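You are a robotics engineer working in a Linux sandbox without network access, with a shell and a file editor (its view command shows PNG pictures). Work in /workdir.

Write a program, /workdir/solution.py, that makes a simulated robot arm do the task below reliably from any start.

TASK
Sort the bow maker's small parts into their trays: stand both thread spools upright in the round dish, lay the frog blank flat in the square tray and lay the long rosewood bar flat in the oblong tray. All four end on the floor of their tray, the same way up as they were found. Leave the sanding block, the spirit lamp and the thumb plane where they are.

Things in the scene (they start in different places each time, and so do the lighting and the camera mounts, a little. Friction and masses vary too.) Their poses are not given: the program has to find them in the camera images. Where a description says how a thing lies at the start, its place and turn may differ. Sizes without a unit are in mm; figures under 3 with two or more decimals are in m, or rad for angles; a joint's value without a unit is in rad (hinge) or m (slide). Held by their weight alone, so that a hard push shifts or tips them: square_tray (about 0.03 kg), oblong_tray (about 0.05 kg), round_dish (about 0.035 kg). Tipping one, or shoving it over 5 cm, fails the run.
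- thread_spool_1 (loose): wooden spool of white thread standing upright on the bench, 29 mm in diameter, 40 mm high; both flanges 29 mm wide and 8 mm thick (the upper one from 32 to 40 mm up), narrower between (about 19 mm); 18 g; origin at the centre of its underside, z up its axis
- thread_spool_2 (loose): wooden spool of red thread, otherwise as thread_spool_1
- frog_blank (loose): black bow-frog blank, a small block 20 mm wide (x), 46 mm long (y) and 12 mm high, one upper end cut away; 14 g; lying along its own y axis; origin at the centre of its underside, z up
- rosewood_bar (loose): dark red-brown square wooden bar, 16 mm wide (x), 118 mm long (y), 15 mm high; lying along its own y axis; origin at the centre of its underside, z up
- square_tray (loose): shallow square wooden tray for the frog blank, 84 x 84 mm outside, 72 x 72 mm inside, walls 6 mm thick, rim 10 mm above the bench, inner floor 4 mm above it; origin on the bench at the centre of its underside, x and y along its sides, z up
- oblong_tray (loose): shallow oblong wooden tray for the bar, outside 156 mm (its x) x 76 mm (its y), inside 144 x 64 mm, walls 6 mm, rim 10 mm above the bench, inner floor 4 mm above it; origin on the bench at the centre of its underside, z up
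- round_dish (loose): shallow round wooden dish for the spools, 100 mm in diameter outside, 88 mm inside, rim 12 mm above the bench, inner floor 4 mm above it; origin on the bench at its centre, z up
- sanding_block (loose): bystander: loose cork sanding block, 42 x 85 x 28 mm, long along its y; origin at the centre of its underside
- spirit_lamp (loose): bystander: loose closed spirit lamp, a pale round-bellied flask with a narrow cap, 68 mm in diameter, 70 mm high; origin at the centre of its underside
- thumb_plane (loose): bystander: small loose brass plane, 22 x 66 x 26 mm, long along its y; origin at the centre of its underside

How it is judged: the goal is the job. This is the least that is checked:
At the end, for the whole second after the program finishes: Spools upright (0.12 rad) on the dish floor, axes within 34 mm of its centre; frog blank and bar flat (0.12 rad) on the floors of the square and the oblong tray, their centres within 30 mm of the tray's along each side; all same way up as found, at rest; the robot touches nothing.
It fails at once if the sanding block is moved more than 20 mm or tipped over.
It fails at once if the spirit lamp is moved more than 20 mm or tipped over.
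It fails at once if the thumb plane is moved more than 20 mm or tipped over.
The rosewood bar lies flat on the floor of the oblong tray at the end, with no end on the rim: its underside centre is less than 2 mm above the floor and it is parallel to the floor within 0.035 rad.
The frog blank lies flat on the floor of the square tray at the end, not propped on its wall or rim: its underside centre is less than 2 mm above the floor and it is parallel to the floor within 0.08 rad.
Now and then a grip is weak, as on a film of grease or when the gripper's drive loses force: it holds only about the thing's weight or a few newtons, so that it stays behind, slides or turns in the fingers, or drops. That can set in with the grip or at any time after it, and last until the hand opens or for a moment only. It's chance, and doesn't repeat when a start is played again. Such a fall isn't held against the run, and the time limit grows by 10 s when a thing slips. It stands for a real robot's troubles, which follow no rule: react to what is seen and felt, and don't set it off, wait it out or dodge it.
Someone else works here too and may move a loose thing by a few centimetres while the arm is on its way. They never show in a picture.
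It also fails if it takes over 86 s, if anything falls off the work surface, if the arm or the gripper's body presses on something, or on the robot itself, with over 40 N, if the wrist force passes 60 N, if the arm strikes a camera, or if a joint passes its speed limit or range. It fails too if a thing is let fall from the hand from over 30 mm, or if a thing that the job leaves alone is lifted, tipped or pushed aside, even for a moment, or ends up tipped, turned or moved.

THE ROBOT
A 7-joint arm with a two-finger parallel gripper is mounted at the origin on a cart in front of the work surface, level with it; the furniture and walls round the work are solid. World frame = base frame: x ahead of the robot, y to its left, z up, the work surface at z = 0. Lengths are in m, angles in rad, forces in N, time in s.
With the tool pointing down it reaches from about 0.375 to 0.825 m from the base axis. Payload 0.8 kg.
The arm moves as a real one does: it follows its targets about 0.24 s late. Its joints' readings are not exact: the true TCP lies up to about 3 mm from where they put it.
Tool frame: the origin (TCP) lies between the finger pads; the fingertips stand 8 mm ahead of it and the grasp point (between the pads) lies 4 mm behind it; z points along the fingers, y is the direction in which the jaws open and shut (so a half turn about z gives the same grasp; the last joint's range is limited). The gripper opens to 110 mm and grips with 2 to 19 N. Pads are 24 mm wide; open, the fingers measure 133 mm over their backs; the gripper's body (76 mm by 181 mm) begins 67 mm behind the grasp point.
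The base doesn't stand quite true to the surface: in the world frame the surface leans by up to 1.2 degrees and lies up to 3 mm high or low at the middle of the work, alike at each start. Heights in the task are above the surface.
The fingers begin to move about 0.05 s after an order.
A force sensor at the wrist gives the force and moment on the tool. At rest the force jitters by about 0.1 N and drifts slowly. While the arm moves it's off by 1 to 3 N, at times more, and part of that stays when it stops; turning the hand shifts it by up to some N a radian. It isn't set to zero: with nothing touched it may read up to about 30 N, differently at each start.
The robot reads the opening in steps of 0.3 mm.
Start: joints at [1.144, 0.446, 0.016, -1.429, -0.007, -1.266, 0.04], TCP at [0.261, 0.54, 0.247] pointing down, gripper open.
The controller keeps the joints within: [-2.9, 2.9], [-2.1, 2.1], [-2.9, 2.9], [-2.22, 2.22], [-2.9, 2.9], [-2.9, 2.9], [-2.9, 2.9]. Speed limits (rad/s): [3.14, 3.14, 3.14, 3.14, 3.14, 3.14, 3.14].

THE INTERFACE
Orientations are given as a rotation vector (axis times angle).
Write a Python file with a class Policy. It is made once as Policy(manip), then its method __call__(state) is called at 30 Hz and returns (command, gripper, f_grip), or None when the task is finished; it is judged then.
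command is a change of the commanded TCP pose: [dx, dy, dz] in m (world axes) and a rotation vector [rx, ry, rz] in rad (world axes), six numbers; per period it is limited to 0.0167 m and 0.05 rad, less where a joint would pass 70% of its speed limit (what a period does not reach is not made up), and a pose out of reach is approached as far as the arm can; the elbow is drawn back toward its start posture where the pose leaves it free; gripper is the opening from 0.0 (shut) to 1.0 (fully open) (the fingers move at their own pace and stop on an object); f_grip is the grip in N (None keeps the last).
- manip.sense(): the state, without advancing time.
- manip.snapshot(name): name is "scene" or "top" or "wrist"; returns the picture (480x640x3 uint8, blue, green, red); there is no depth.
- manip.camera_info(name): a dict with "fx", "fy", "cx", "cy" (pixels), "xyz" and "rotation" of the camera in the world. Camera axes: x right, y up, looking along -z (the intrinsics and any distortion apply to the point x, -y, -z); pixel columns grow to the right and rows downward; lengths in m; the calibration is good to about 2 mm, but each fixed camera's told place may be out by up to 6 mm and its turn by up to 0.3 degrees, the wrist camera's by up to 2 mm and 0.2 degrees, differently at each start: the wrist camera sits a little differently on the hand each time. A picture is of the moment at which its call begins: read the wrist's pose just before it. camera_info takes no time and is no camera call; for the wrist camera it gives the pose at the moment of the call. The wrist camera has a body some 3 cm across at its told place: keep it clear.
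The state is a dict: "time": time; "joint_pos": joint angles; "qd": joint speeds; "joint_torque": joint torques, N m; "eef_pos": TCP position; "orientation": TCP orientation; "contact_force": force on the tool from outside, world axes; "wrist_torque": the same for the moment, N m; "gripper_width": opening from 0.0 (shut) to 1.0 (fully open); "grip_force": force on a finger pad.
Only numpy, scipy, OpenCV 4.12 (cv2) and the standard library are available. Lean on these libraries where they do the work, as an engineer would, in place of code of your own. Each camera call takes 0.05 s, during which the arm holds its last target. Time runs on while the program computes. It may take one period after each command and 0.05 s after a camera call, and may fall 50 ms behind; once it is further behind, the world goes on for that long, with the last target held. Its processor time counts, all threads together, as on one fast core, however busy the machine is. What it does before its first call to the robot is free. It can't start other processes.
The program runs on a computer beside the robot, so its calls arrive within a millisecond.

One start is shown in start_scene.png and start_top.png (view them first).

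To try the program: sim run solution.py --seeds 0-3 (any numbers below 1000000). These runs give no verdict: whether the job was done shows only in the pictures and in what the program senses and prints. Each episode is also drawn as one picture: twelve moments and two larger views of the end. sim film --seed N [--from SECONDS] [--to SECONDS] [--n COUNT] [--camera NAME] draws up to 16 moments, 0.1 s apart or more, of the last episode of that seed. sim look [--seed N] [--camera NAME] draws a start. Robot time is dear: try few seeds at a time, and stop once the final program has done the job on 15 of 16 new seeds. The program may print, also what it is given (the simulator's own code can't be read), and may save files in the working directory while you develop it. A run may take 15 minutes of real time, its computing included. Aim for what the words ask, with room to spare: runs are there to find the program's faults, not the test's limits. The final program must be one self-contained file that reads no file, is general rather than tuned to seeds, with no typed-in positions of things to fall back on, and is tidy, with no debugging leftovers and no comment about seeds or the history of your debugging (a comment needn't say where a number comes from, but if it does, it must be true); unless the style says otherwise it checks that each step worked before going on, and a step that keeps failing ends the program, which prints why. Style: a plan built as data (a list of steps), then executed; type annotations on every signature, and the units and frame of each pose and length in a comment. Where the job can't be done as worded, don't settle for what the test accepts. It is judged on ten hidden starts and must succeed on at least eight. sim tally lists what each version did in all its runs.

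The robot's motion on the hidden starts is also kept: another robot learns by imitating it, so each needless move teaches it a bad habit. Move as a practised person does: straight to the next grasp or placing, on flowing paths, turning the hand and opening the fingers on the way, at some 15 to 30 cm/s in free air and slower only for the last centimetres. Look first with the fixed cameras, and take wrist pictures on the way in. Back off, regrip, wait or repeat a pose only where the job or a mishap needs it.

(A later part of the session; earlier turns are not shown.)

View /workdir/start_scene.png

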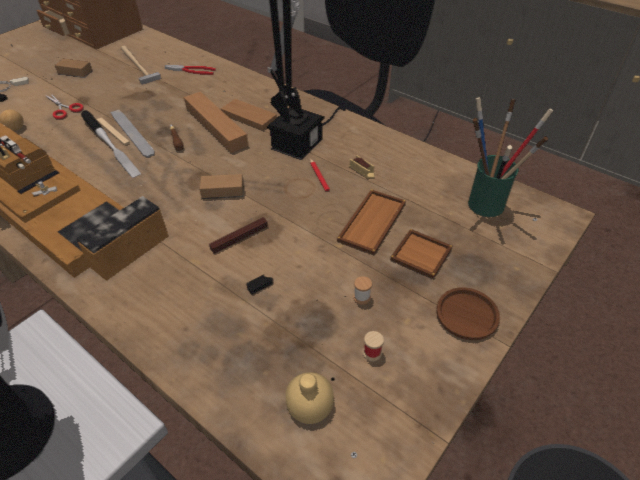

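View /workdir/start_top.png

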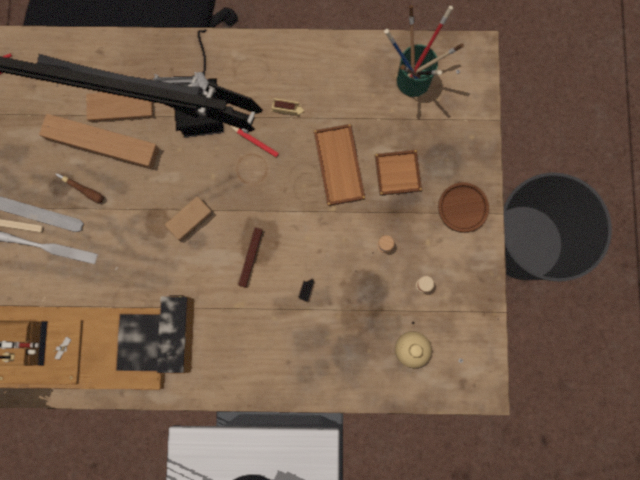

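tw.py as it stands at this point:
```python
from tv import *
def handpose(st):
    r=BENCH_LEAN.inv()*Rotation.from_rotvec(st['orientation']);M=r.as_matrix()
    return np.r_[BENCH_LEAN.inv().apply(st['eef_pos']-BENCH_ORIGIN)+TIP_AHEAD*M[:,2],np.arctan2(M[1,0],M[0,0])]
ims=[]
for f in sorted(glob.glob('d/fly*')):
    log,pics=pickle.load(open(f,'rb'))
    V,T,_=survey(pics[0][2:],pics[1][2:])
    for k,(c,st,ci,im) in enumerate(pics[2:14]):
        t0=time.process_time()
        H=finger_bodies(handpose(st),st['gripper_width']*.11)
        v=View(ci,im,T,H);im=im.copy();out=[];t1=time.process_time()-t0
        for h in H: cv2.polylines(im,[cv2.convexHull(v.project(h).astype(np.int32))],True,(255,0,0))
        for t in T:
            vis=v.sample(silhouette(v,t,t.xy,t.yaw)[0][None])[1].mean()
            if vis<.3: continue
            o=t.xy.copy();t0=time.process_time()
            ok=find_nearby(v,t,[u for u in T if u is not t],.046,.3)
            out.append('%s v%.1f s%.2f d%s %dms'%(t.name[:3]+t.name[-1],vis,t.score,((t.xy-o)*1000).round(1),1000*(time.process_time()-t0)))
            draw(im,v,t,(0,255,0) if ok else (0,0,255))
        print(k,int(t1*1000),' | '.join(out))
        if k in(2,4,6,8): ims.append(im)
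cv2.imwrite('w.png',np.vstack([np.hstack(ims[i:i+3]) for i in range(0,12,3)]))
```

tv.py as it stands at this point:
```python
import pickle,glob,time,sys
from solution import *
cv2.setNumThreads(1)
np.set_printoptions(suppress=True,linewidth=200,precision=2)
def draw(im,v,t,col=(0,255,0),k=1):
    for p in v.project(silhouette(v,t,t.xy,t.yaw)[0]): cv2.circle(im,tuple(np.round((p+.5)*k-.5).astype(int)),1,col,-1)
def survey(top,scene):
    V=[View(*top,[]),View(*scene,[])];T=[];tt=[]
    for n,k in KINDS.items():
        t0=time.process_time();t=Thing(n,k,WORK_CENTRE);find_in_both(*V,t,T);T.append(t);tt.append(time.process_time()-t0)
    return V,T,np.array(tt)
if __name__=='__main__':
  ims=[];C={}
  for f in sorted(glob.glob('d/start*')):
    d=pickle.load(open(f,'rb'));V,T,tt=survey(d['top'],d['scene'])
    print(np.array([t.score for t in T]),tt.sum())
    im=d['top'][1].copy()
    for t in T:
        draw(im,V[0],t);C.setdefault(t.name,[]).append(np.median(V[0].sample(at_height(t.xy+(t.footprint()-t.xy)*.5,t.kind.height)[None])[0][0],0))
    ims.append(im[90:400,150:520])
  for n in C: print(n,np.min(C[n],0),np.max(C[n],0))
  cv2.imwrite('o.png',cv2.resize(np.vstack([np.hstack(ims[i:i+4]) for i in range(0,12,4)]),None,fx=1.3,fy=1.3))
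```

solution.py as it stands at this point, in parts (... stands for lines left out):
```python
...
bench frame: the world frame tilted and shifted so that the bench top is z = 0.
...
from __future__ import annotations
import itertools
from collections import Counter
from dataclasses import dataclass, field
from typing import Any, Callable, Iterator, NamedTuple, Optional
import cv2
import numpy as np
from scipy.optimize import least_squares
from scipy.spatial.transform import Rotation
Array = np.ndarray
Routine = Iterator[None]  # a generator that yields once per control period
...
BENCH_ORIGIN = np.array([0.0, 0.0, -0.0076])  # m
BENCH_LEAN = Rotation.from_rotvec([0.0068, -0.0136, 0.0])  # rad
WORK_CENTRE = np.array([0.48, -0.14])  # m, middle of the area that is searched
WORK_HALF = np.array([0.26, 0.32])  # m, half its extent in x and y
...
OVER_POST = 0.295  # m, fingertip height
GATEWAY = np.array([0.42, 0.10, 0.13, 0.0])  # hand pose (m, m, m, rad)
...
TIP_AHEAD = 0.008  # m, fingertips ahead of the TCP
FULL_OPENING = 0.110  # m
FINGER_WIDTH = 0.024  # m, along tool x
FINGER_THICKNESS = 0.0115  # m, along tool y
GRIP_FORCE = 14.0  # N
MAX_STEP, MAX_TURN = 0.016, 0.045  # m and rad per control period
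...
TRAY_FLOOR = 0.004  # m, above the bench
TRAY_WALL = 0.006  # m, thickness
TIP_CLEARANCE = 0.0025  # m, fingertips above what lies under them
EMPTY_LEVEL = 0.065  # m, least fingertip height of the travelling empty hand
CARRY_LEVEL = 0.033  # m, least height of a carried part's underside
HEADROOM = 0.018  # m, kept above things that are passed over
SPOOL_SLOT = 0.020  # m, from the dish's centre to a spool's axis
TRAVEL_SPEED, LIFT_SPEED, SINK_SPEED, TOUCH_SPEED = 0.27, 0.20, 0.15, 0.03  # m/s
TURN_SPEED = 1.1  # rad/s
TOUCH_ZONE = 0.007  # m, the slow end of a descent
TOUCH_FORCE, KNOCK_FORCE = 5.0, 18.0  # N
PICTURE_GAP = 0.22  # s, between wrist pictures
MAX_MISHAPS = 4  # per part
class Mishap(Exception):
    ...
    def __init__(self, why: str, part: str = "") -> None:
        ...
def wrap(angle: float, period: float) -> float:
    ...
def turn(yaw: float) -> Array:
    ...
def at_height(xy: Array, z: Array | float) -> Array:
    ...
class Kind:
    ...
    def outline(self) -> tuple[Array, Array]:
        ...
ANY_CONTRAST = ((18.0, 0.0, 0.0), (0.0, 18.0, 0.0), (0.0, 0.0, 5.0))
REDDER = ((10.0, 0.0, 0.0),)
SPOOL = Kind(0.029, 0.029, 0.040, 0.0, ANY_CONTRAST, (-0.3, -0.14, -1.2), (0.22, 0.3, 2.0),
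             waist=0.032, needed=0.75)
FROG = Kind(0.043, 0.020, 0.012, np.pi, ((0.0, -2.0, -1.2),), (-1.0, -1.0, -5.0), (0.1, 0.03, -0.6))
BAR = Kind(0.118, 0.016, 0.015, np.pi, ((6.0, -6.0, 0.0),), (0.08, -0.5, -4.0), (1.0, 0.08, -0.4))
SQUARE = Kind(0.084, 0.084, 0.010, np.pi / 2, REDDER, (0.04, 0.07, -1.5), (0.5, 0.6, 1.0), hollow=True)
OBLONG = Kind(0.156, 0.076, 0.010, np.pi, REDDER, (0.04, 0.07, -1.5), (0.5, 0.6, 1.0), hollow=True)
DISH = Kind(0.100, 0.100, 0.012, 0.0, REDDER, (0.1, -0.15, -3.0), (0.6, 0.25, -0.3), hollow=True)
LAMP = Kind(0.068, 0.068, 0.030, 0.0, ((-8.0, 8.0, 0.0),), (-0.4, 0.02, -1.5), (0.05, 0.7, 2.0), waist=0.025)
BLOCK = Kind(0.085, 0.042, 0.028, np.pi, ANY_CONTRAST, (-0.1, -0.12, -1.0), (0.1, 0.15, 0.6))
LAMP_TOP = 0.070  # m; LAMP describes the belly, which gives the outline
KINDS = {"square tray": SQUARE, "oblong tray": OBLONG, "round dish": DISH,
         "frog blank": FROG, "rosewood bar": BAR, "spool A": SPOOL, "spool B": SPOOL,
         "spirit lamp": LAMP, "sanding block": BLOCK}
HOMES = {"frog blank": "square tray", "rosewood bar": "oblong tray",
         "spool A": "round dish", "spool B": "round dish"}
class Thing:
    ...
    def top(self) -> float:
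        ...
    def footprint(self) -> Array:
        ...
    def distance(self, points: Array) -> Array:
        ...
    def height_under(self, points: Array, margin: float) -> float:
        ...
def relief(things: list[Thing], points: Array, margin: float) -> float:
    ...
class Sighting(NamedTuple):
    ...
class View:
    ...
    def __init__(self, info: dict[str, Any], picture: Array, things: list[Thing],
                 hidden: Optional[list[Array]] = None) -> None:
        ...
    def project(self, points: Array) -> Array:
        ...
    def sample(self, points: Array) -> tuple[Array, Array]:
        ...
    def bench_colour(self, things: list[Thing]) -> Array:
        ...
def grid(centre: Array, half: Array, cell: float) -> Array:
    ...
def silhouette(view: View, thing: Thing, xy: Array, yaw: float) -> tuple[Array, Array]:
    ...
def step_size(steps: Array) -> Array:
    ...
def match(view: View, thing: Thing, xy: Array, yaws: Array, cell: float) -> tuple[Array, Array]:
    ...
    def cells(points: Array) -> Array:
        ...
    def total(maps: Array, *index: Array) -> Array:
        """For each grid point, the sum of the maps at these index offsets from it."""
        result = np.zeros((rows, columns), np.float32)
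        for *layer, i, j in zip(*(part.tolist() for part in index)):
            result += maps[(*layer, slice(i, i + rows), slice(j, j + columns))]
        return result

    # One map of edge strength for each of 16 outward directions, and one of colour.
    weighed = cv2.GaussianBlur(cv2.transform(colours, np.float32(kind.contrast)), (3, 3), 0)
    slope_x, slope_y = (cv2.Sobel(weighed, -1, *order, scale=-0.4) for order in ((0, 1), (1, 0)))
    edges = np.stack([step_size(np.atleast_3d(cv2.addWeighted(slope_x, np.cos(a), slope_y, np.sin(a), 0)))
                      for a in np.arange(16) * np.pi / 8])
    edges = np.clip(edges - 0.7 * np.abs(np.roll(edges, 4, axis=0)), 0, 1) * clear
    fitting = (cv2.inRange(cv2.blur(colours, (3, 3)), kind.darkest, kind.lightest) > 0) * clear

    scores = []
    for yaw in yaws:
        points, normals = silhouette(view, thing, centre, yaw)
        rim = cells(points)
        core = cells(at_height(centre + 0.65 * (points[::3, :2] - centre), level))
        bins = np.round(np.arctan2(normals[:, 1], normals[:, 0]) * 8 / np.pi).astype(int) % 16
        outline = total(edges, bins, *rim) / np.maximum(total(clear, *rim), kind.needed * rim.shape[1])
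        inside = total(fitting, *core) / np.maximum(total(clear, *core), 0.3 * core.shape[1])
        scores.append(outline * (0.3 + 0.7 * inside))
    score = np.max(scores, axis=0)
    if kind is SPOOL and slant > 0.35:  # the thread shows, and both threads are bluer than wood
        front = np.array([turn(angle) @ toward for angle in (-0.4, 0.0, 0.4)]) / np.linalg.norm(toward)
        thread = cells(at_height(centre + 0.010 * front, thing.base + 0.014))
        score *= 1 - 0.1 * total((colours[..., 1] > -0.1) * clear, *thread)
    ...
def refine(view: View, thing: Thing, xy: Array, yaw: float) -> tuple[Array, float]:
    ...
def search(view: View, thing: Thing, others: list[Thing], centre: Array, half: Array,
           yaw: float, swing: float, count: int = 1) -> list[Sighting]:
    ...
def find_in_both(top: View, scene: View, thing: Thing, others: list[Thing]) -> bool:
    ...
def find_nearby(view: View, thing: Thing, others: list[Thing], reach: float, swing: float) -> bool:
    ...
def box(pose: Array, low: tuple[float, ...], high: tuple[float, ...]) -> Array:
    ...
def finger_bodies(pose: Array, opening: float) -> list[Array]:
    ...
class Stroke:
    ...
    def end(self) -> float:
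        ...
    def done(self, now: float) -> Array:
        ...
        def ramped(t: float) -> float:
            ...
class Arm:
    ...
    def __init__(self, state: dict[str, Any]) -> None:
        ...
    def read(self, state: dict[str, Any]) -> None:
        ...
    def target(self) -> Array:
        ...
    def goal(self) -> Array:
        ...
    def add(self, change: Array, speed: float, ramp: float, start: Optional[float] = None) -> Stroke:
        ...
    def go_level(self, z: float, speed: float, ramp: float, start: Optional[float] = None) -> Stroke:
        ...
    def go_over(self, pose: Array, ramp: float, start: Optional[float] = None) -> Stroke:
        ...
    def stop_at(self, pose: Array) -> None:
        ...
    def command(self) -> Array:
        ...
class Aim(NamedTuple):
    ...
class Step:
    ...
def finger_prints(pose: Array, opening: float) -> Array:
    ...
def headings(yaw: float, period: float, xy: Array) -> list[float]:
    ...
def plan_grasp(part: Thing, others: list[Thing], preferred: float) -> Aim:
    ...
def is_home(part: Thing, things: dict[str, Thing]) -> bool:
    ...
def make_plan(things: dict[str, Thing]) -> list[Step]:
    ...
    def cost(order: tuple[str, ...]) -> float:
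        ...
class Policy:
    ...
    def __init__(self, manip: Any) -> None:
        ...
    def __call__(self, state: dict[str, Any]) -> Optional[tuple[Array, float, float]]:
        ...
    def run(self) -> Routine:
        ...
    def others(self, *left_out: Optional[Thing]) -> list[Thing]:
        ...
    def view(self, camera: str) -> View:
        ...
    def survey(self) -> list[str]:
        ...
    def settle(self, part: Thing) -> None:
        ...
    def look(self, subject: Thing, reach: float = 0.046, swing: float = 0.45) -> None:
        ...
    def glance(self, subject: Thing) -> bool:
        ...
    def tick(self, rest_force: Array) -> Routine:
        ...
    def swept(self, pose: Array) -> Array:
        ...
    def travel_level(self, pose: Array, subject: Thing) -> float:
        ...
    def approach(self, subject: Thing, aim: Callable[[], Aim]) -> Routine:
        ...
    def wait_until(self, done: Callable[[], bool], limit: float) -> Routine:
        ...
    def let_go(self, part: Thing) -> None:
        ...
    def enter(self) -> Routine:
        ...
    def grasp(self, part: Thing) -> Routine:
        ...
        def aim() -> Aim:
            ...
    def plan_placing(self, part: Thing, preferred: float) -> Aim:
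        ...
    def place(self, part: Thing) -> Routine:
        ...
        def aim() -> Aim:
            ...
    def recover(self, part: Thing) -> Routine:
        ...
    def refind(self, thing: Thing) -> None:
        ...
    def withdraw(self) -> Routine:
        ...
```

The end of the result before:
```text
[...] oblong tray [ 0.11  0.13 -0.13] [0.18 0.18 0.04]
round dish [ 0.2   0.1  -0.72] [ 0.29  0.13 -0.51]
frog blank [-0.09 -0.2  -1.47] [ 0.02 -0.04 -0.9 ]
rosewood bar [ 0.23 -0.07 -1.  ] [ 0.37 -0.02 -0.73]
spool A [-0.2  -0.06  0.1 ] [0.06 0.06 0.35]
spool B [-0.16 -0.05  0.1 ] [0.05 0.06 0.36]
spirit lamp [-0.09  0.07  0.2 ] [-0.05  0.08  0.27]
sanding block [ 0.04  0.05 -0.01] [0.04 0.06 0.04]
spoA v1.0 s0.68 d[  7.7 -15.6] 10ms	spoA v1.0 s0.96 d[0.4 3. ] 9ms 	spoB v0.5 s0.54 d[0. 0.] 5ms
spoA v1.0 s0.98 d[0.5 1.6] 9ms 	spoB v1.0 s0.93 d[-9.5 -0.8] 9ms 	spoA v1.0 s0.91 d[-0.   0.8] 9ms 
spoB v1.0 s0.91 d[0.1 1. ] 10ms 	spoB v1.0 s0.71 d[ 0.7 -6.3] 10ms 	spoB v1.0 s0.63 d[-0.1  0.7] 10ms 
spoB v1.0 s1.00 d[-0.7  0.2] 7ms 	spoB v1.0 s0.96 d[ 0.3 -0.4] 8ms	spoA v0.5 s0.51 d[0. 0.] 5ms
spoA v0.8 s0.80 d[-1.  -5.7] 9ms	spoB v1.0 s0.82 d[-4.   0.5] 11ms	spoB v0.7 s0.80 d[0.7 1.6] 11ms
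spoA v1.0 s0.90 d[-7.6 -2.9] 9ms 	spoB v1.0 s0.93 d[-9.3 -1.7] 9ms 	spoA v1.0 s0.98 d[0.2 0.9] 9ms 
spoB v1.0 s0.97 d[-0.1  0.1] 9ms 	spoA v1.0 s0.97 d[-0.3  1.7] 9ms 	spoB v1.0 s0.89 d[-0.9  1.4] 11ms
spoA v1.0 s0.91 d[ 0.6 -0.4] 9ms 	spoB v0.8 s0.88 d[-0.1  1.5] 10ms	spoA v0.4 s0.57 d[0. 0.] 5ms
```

```bash
cd /workdir; python3 - <<'E'
s=open('solution.py').read()
s=s.replace("total((colours[..., 1] > -0.1) * clear, *thread)","total(cv2.erode((colours[..., 1] > -0.1) * clear, np.ones((3, 3))), *thread)")
open('solution.py','w').write(s)
E
OMP_NUM_THREADS=1 python3 tw.py | grep -o "spo[AB] [^|]*" | paste - - -; python3 mk.py; sim run dev.py --seeds 0-2
```

```text
spoA v1.0 s0.77 d[11.7 -2.7] 11ms	spoA v1.0 s0.96 d[-3.5 -9.9] 9ms 	spoB v0.5 s0.68 d[-4.9  4. ] 10ms
spoA v1.0 s0.99 d[0.4 1.6] 9ms 	spoB v1.0 s0.94 d[-4.6 -4.8] 10ms 	spoA v1.0 s1.00 d[-0.3  1. ] 9ms 
spoB v1.0 s0.92 d[0.2 1. ] 11ms 	spoB v1.0 s0.74 d[ 0.7 -6.1] 9ms 	spoB v1.0 s0.64 d[-0.   0.3] 9ms 
spoB v1.0 s1.00 d[-0.7  0.4] 8ms 	spoB v1.0 s0.96 d[ 0.3 -0.4] 9ms	spoA v0.5 s0.68 d[ 7.1 -1.4] 9ms
spoA v0.8 s0.88 d[-8.1 -4.2] 9ms	spoB v1.0 s0.82 d[-4.   0.6] 11ms	spoB v0.7 s0.80 d[0.8 1.7] 10ms
spoA v1.0 s0.90 d[-7.6 -2.9] 10ms 	spoB v1.0 s0.93 d[-9.3 -1.7] 10ms 	spoA v1.0 s0.98 d[0.2 0.9] 10ms 
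spoB v1.0 s0.97 d[-0.1  0.1] 9ms 	spoA v1.0 s0.97 d[-0.3  1.7] 9ms 	spoB v1.0 s0.89 d[-0.9  1.4] 9ms
spoA v1.0 s0.91 d[ 0.6 -0.4] 9ms 	spoB v0.8 s0.88 d[-0.1  1.5] 11ms	spoA v0.4 s0.57 d[0. 0.] 5ms 
seed 0: ran (28.9 s, 1.13 s of it while the program computed)
  peaks (forces smoothed over 0.04 s; joint_speed as a share of its limit): {'wrist_N': 8.68, 'joint_speed': 0.27}
  printed:
    id 7.943
    survey 1.18 [0.96, 0.95, 0.97, 0.69, 0.83, 0.91, 0.9, 0.92, 0.95]
    20.1 s, place rosewood bar: it is not seen on the floor of its tray
    27.5 s: all four parts are in their trays.
seed 1: ran (26.71 s, 0.49 s of it while the program computed)
  peaks (forces smoothed over 0.04 s; joint_speed as a share of its limit): {'wrist_N': 7.21, 'joint_speed': 0.39}
  printed:
    id 2.310
    survey 0.59 [0.98, 0.98, 0.97, 0.75, 0.89, 0.95, 0.88, 0.99, 0.99]
    25.4 s: all four parts are in their trays.
seed 2: ran (28.06 s, 1.24 s of it while the program computed)
  peaks (forces smoothed over 0.04 s; joint_speed as a share of its limit): {'wrist_N': 1.85, 'joint_speed': 0.25}; upsets: ['thread_spool_1 was moved 19 mm at 6.7 s']
  printed:
    id -0.593
    survey 1.34 [0.98, 0.97, 0.98, 0.76, 0.92, 0.98, 0.95, 0.96, 0.93]
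    26.8 s: all four parts are in their trays.
seed 0 drawn, picture: /workdir/pics/film_23_0.png
seed 1 drawn, picture: /workdir/pics/film_23_1.png
seed 2 drawn, picture: /workdir/pics/film_23_2.png
3 run
```

View /workdir/pics/film_23_0.png

```bash
cd /workdir; cat > an.py <<'E'
from tv import *
def load(i): return pickle.load(open(f'd/run_{i}.pkl','rb'))
def mk(d): return Thing(d['name'],KINDS[d['name']],d['xy'].copy(),d['yaw'],d['base'],d['seen'])
def sheet(i,t0=0,t1=99,every=1,out='w.png'):
    log,pics,ev=load(i);ims=[]
    for c,st,ci,im,x in pics:
        if c!='wrist' or not t0<=st['time']<=t1: continue
        sub,held,hold,bef,aft=x;v=View(ci,im,[]);im=im.copy();o=[]
        for b,a in zip(bef,aft):
            t=mk(a);new=a['seen']!=b['seen']
            if new or a['name']==sub:
                draw(im,v,t,(0,255,0) if new else (0,0,255));o.append('%s%s %.2f %s'%('*'*(a['name']==sub),t.name[:3]+t.name[-1],a['score'],((a['xy']-b['xy'])*1000).round(1)))
        print('%.2f z%.0f'%(st['time'],st['eef_pos'][2]*1000),' | '.join(o))
        cv2.putText(im,'%.2f %s'%(st['time'],sub),(5,25),0,.8,(255,255,255),2);ims.append(cv2.resize(im,(480,360),interpolation=cv2.INTER_AREA))
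    ims=ims[::every][:20]
    while len(ims)%4: ims.append(ims[0]*0)
    cv2.imwrite(out,np.vstack([np.hstack(ims[i:i+4]) for i in range(0,len(ims),4)]))
def plot(i,t0=0,t1=99,out='o.png'):
    log,pics,ev=load(i);log=[l for l in log if t0<=l[0]['time']<=t1]
    T=np.array([l[0]['time'] for l in log]);P=np.array([l[1] for l in log]);G=np.array([l[2] for l in log])
    V=np.gradient(P,T,axis=0);F=np.array([l[0]['contact_force'] for l in log]);F-=F[0]
    rows=[('z',0,.15,[P[:,2],G[:,2]]),('speed xy,z',0,.35,[np.hypot(V[:,0],V[:,1]),abs(V[:,2])]),('yaw',-1.6,1.6,[P[:,3]]),('F',-10,15,F.T),('open,grip/200',0,.11,[[l[0]['gripper_width']*.11 for l in log],[l[0]['grip_force']/200 for l in log]])]
    im=np.full((200*len(rows),1900,3),255,np.uint8);X=(T-T[0])/(T[-1]-T[0])*1890
    for s in range(int(T[0])+1,int(T[-1])+1):
        x=int((s-T[0])/(T[-1]-T[0])*1890);cv2.line(im,(x,0),(x,1000),(220,)*3);cv2.putText(im,str(s),(x,995),0,.5,(0,0,0))
    for k,(n,lo,hi,ys) in enumerate(rows):
        cv2.putText(im,f'{n} {lo}..{hi}',(5,200*k+15),0,.5,(0,0,0));cv2.line(im,(0,200*k+199),(1900,200*k+199),(0,0,0))
        for y,c in zip(ys,[(200,0,0),(0,150,0),(0,0,220)]):
            cv2.polylines(im,[np.c_[X,200*k+199-199*np.clip((np.array(y)-lo)/(hi-lo),0,1)].astype(np.int32)],False,c,1,cv2.LINE_AA)
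    cv2.imwrite(out,im)
    for t,n,p,g in ev: print('%.2f'%t,n,(p*1000).round(1),((p-g)*1000).round(1))
if __name__=='__main__':
    a=[float(x) for x in sys.argv[2:]]
    plot(sys.argv[1],*a[:2]);sheet(sys.argv[1],*a[:2],every=int(a[2]) if len(a)>2 else 1)
E
python3 an.py 7.943 0 99 3
```

View /workdir/o.png

View /workdir/w.png

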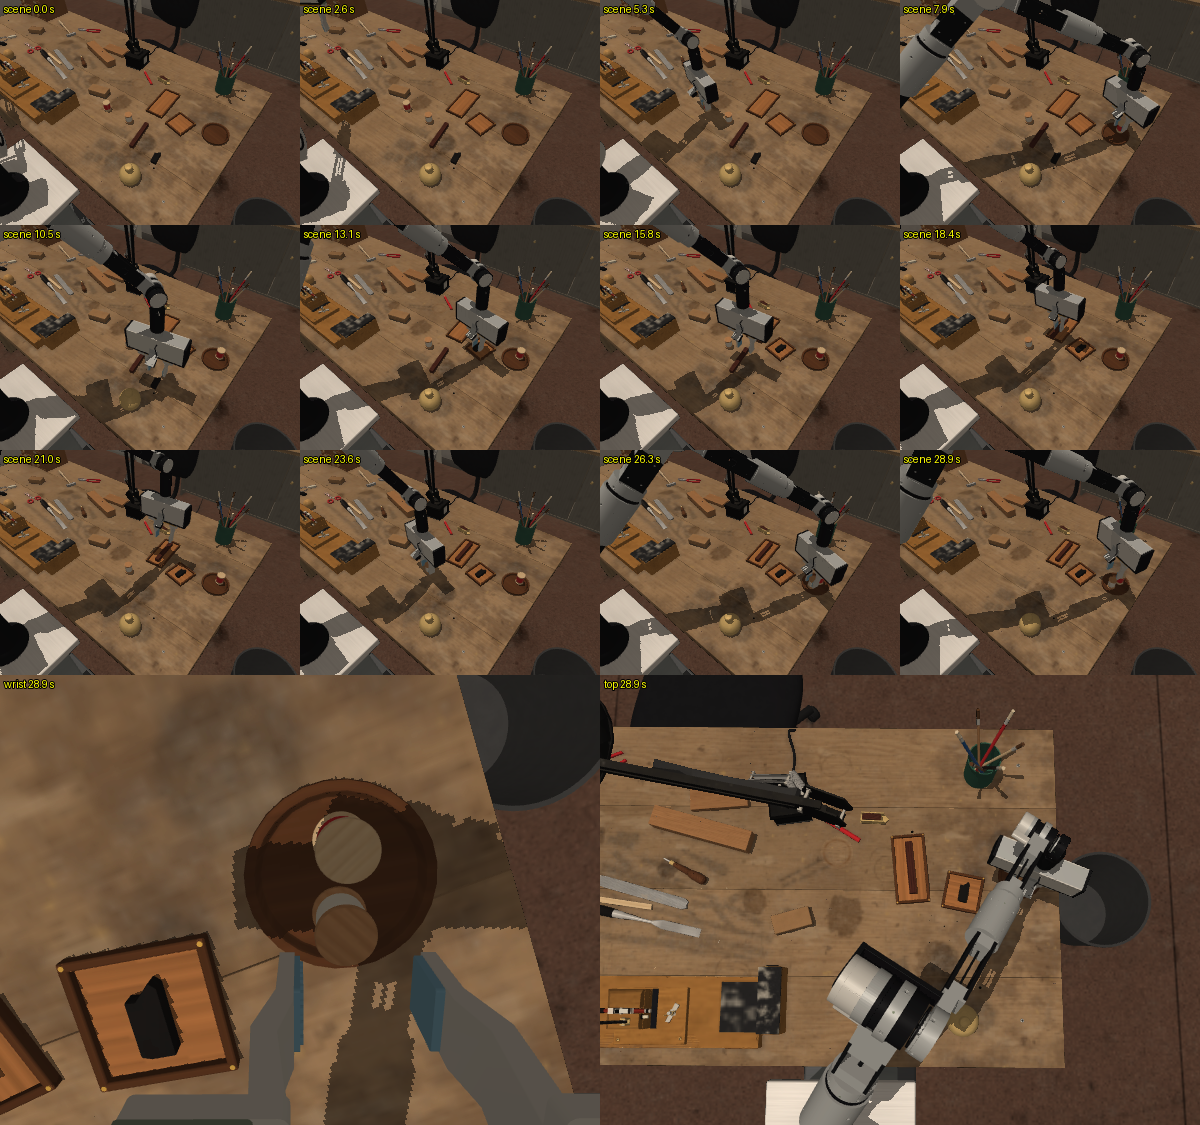

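```text
4.74 spool B [ 441.9   16.6   19.2 -290. ] [0.5 0.7 1.2 0.1]
8.29 round dish [ 610.8 -396.5   22.9 -289.9] [0.4 0.2 1.  0.2]
11.57 frog blank [ 379.4 -282.9    3.6  202. ] [-0.9 -0.9  1.1  0.3]
14.38 square tray [ 556.9 -263.3    7.6 -184.6] [ 1.5 -0.3  1.  -0. ]
16.91 rosewood bar [ 418.9 -175.8    3.6  194.7] [ 0.4  0.6  1.1 -0.3]
19.86 oblong tray [ 611.  -146.5    8.1  100.5] [ 1.7 -0.   1.5 -0. ]
23.44 spool A [ 447.3  -97.4   19.2 -241. ] [ 0.3  0.2  1.2 -0.3]
26.48 round dish [ 574.7 -382.5   23.5 -378.4] [ 0.6  0.1  1.2 -1.4]
3.41 z157 *spoB 0.88 [-9.1 -3. ] | sank 0.98 [-9.2 -1.1]
3.66 z107 *spoB 0.95 [-0.4  1.2] | sank 0.99 [-0.2 -0.1]
3.91 z77 *spoB 0.85 [-0.   0.9] | sank 1.00 [-0.4  0.7]
4.16 z48 *spoB 0.93 [-0.8 -0. ] | sank 1.00 [-0.5  1.8]
6.74 z84 squy 0.99 [-8.3  1.9] | obly 1.00 [-8.2  2. ] | *rouh 0.76 [-7.2 -0.3]
6.99 z84 squy 1.00 [-0.4 -0.9] | *rouh 0.97 [-0.2  1.5]
7.24 z84 squy 1.00 [-0.6  0.8] | *rouh 1.00 [-0.8  1.6]
7.49 z75 squy 1.00 [-0.1  0.5] | *rouh 0.92 [-0.4 -0.5]
7.74 z50 *rouh 0.39 [0. 0.]
8.46 z28 *spoB 0.85 [-0.6 -2.5]
9.71 z73 squy 0.97 [ 1.8 -1.2] | rouh 1.00 [ 3.2 -0.1] | *frok 0.00 [0. 0.]
9.96 z73 *frok 0.20 [0. 0.] | rosr 0.99 [-7.8  0.4]
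10.21 z72 *frok 0.79 [-7.  -1.1] | rosr 0.97 [ 0.5 -0.3]
10.46 z70 *frok 0.91 [ 0.3 -0.2] | rosr 1.00 [0.5 0. ]
10.71 z62 *frok 0.88 [-0.4 -0. ] | rosr 1.00 [-0.   0.1]
10.96 z32 *frok 0.78 [0.3 0.1] | rosr 0.99 [ 0. -0.]
12.54 z38 *squy 0.00 [0. 0.] | rosr 0.97 [-0.5  0. ]
12.79 z44 *squy 1.00 [0.6 0.3] | rosr 1.00 [-1.2  0.2]
13.04 z45 *squy 1.00 [-0.8 -0.3]
13.29 z38 *squy 1.00 [-0.4 -0. ]
14.54 z13 squy 0.93 [ 0.2 -0.1] | *frok 0.70 [-0.8 -0.9]
15.22 z56 squy 1.00 [0.  0.2] | frok 0.84 [0. 0.] | *rosr 0.13 [0. 0.]
15.47 z71 squy 1.00 [0.5 0. ] | frok 0.85 [-0.2  0. ] | *rosr 0.89 [-0.5 -1.2]
15.72 z73 frok 0.99 [ 0.2 -0.3] | *rosr 0.82 [ 0.9 -0.5] | spoA 0.97 [-8.   0.1]
15.97 z66 *rosr 0.99 [0.9 1. ] | spoA 0.99 [ 0.8 -0.8]
16.23 z39 *rosr 0.99 [-0.2 -0.4] | spoA 0.95 [ 0.5 -0.4]
17.77 z31 *obly 0.00 [0. 0.] | spoA 0.94 [0. 0.]
18.02 z44 *obly 0.48 [0. 0.] | spoA 0.94 [-1.2  0.3]
18.27 z46 *obly 0.87 [ 0.9 -1.6]
18.52 z47 *obly 1.00 [ 0.2 -0.3] | frok 0.84 [ 0.7 -2.1]
18.77 z38 *obly 1.00 [-1.2 -0.3]
20.02 z15 obly 0.81 [18.9  1.8] | *rosr 1.00 [-0.4 -0.9]
20.98 z92 obly 0.78 [-18.6  -1.4] | *rosr 1.00 [ 0.4 -0.1]
21.66 z77 obly 0.84 [0.8 0.3] | rosr 0.98 [2.  1.2] | *spoA 0.16 [0. 0.]
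21.91 z74 *spoA 0.82 [8.5 0.7]
22.16 z73 *spoA 0.99 [-8.1 -0.2]
22.41 z67 *spoA 0.92 [-0.1  0.1]
22.66 z58 *spoA 0.95 [-0.5 -0. ]
25.01 z62 squy 0.99 [-0.4  0.8] | *rouh 0.44 [0. 0.] | frok 0.88 [-8.2  4.4]
25.26 z63 squy 0.94 [-0.4 -0.3] | *rouh 1.00 [-0.4  0.3] | frok 0.82 [ 7.2 -1.5]
25.51 z62 squy 1.00 [-0.8  0.9] | *rouh 0.91 [-1.6  0.9] | spoB 1.00 [1.2 1.7]
25.76 z53 squy 0.93 [-0.   0.5] | *rouh 0.90 [-0.1 -0.2] | spoB 1.00 [-0.1 -0.2]
26.64 z28 rouh 0.82 [-0.1 -0.5] | *spoA 0.74 [-0.6 -2.4] | spoB 0.98 [ 0.  -0.2]
27.49 z82 rouh 0.79 [0.4 0.1] | *spoA 0.94 [-0.3  1.4] | spoB 1.00 [0.3 0.1]
```

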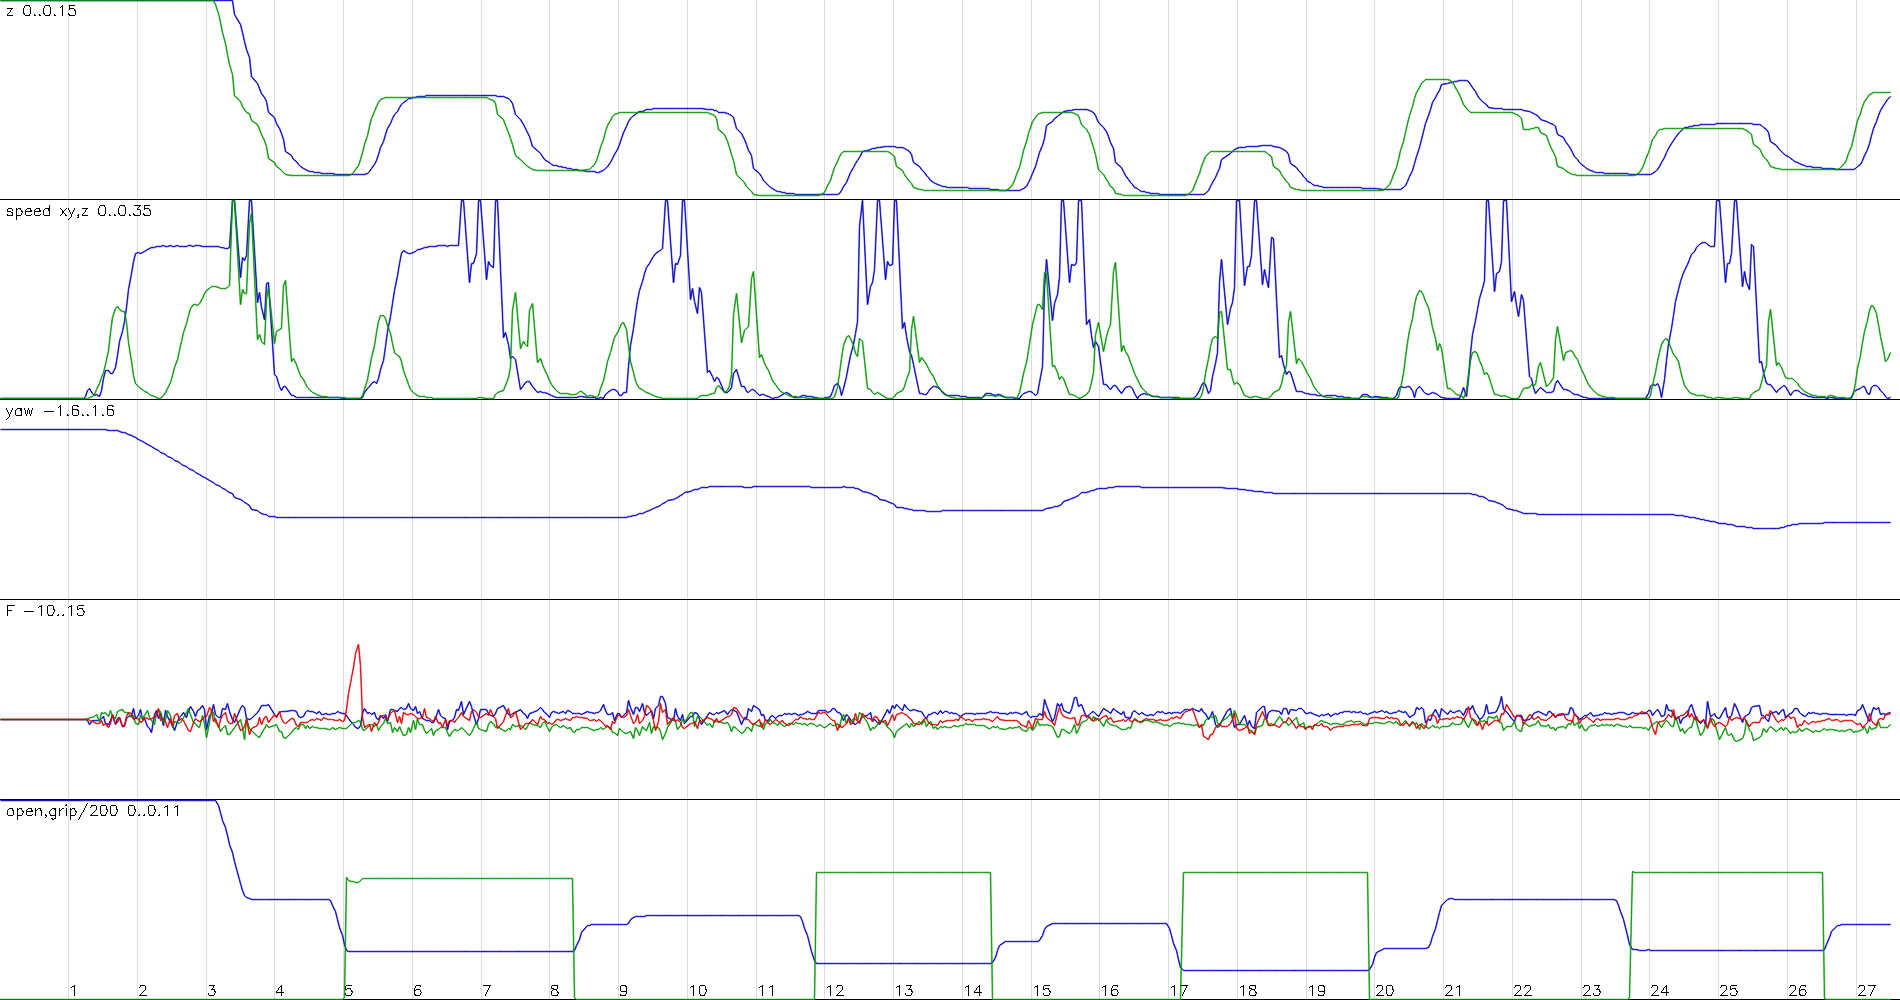

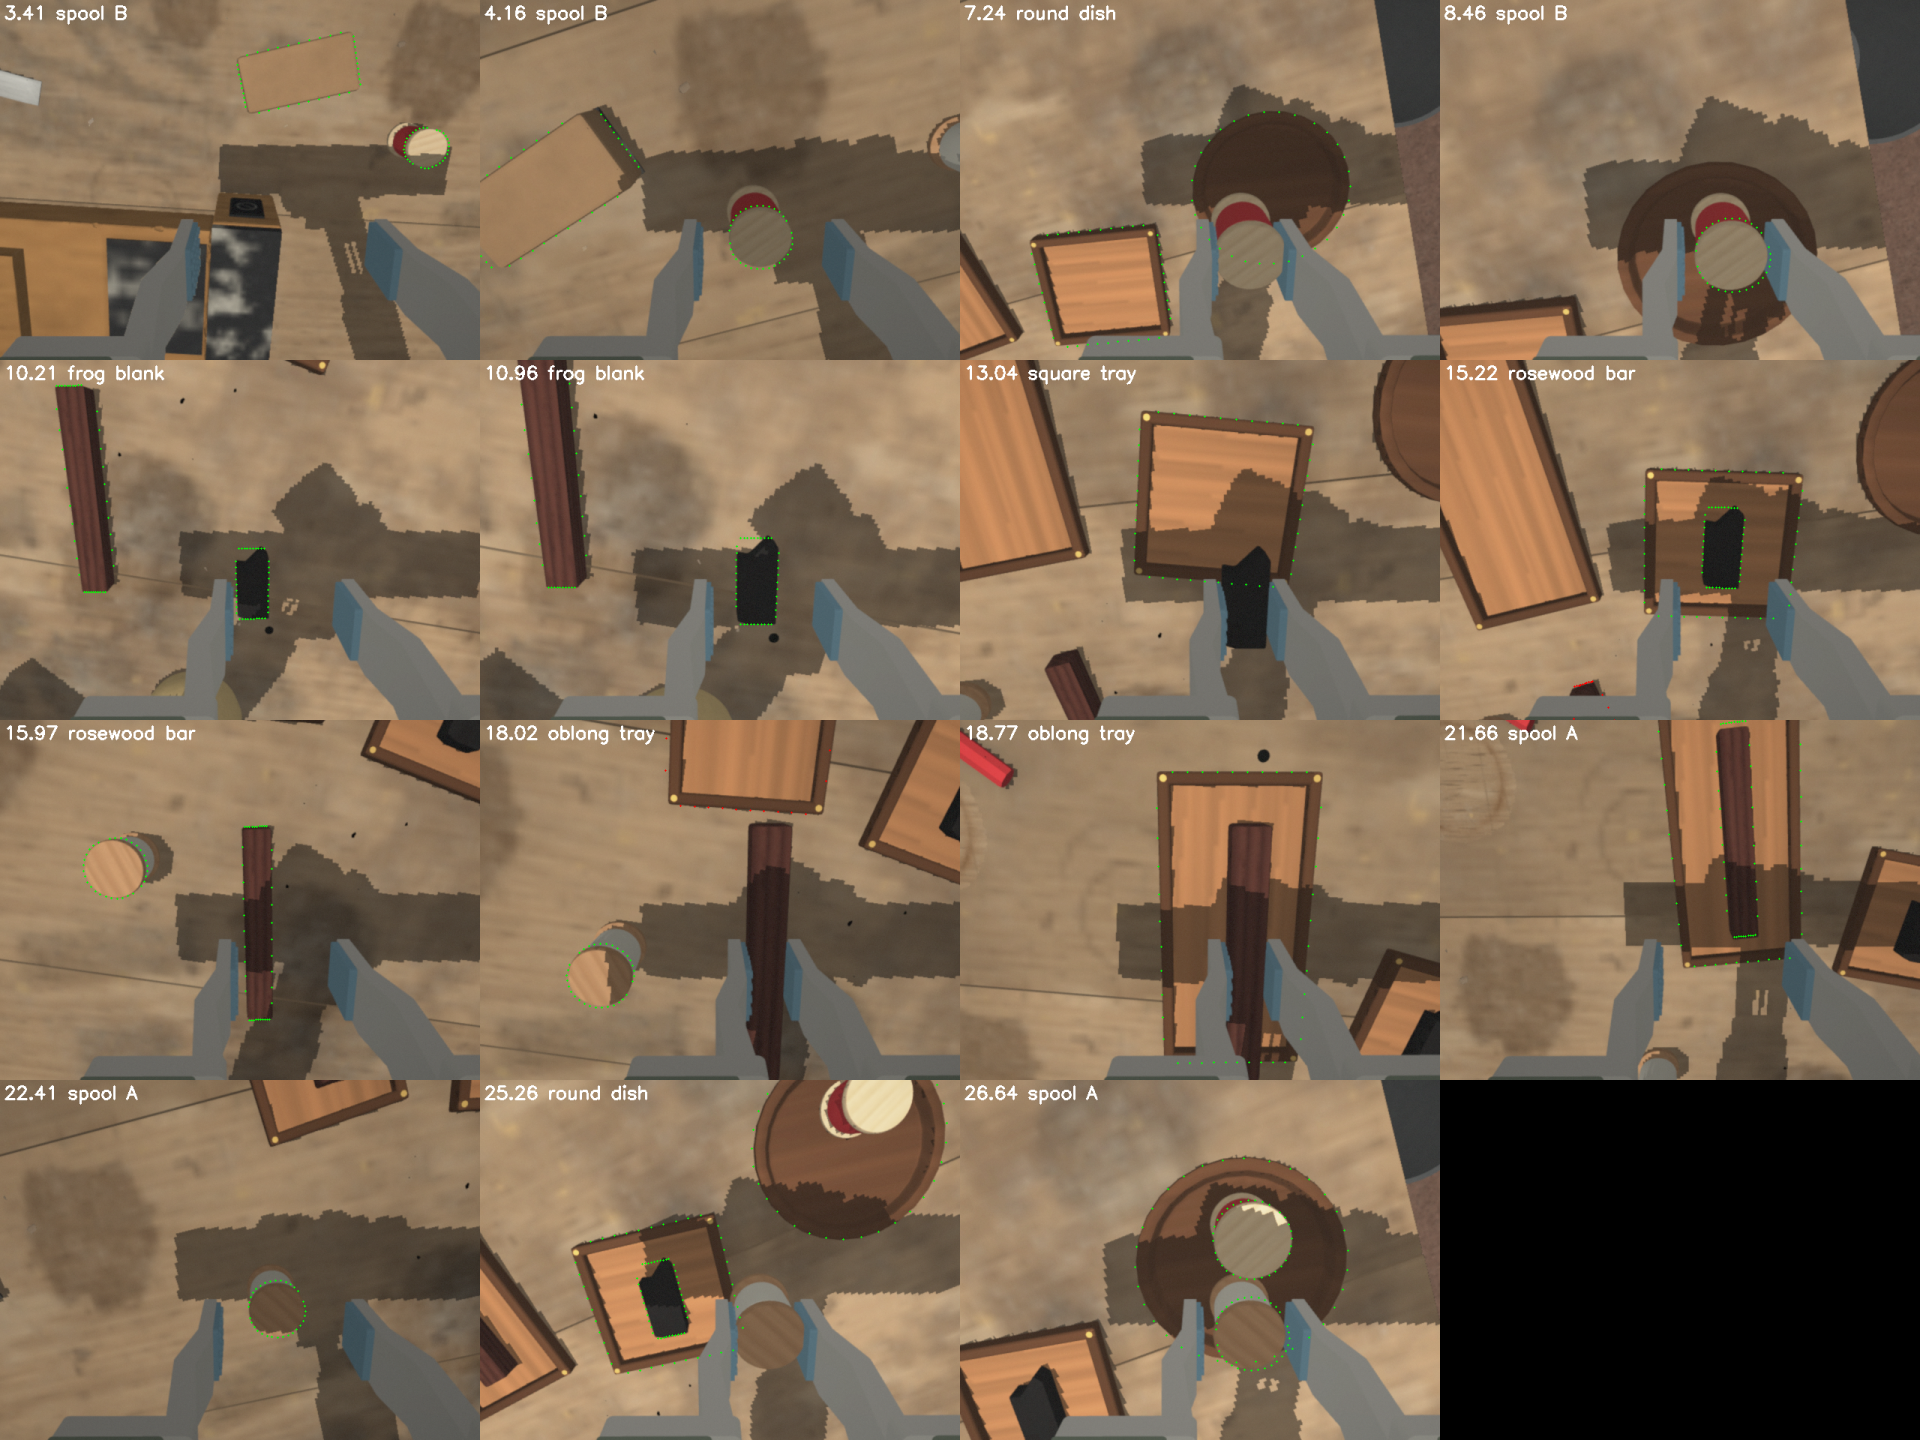

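```bash
cd /workdir; sed -i "s/V=np.gradient(P,T,axis=0)/V=np.gradient(np.array([l[0]['eef_pos'] for l in log]),T,axis=0)/" an.py
cat > rp.py <<'E'
# replay every recorded look, chained, and list jumps
from an import *
import solution
class M:
    def sense(s): return s.st
    def camera_info(s,c): return s.ci
    def snapshot(s,c): return s.im
def replay(i,bad):
    log,pics,ev=load(i);m=M();m.st=pics[0][1];p=Policy(m);last={};n=0;miss=[];tt=[]
    for c,st,ci,im,x in pics:
        if c!='wrist': continue
        sub,held,hold,bef,aft=x;m.st,m.ci,m.im=st,ci,im
        for b in bef:
            if b['name'] not in p.things or (b['seen']==-np.inf and last.get(b['name'])=='held'): p.things[b['name']]=mk(b)
            last[b['name']]='held' if b['name']==held else 0
        p.held=p.things.get(held);p.hold=hold;old={k:(t.xy.copy(),t.seen) for k,t in p.things.items()}
        t0=time.process_time();p.look(p.things[sub]);tt.append(time.process_time()-t0)
        if p.things[sub].seen<st['time']-.01: miss.append('%.1f'%st['time'])
        for k,t in p.things.items():
            d=np.linalg.norm(t.xy-old[k][0])*1000
            if d>(5 if old[k][1]>0 else 15):
                print(i,'%.2f'%st['time'],k,'jump %.1f score %.2f'%(d,t.score));im2=im.copy();draw(im2,View(ci,im,[]),t);cv2.putText(im2,'%s %.2f %s'%(i,st['time'],k),(5,25),0,.8,(255,255,255),2);bad.append(cv2.resize(im2,(480,360),interpolation=cv2.INTER_AREA))
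    print(i,'miss',' '.join(miss),'ms',int(np.mean(tt)*1e3),int(np.max(tt)*1e3))
bad=[]
for i in sys.argv[1:] or [f[6:-4] for f in sorted(glob.glob('d/run_*'))]: replay(i,bad)
bad=bad[:20]
if bad:
  while len(bad)%4: bad.append(bad[0]*0)
  cv2.imwrite('w.png',np.vstack([np.hstack(bad[i:i+4]) for i in range(0,len(bad),4)]))
E
OMP_NUM_THREADS=1 python3 rp.py
```

View /workdir/w.png

```text
-0.593 3.83 frog blank jump 7.6 score 0.90
-0.593 4.08 frog blank jump 7.7 score 0.84
-0.593 12.72 frog blank jump 8.0 score 0.94
-0.593 15.72 frog blank jump 6.1 score 0.85
-0.593 18.57 frog blank jump 8.6 score 0.87
-0.593 miss 7.1 9.4 9.6 12.5 13.5 15.5 18.1 20.8 21.1 23.8 ms 33 57
2.310 miss 3.4 5.9 8.5 11.4 12.2 14.4 17.0 22.4 ms 31 68
7.943 20.02 oblong tray jump 19.0 score 0.81
7.943 20.98 oblong tray jump 18.6 score 0.78
7.943 21.91 spool A jump 8.5 score 0.82
7.943 22.16 spool A jump 8.1 score 0.99
7.943 25.01 frog blank jump 9.3 score 0.88
7.943 25.26 frog blank jump 7.4 score 0.82
7.943 miss 7.7 9.7 10.0 12.5 15.2 17.8 18.0 21.7 25.0 ms 35 54
```

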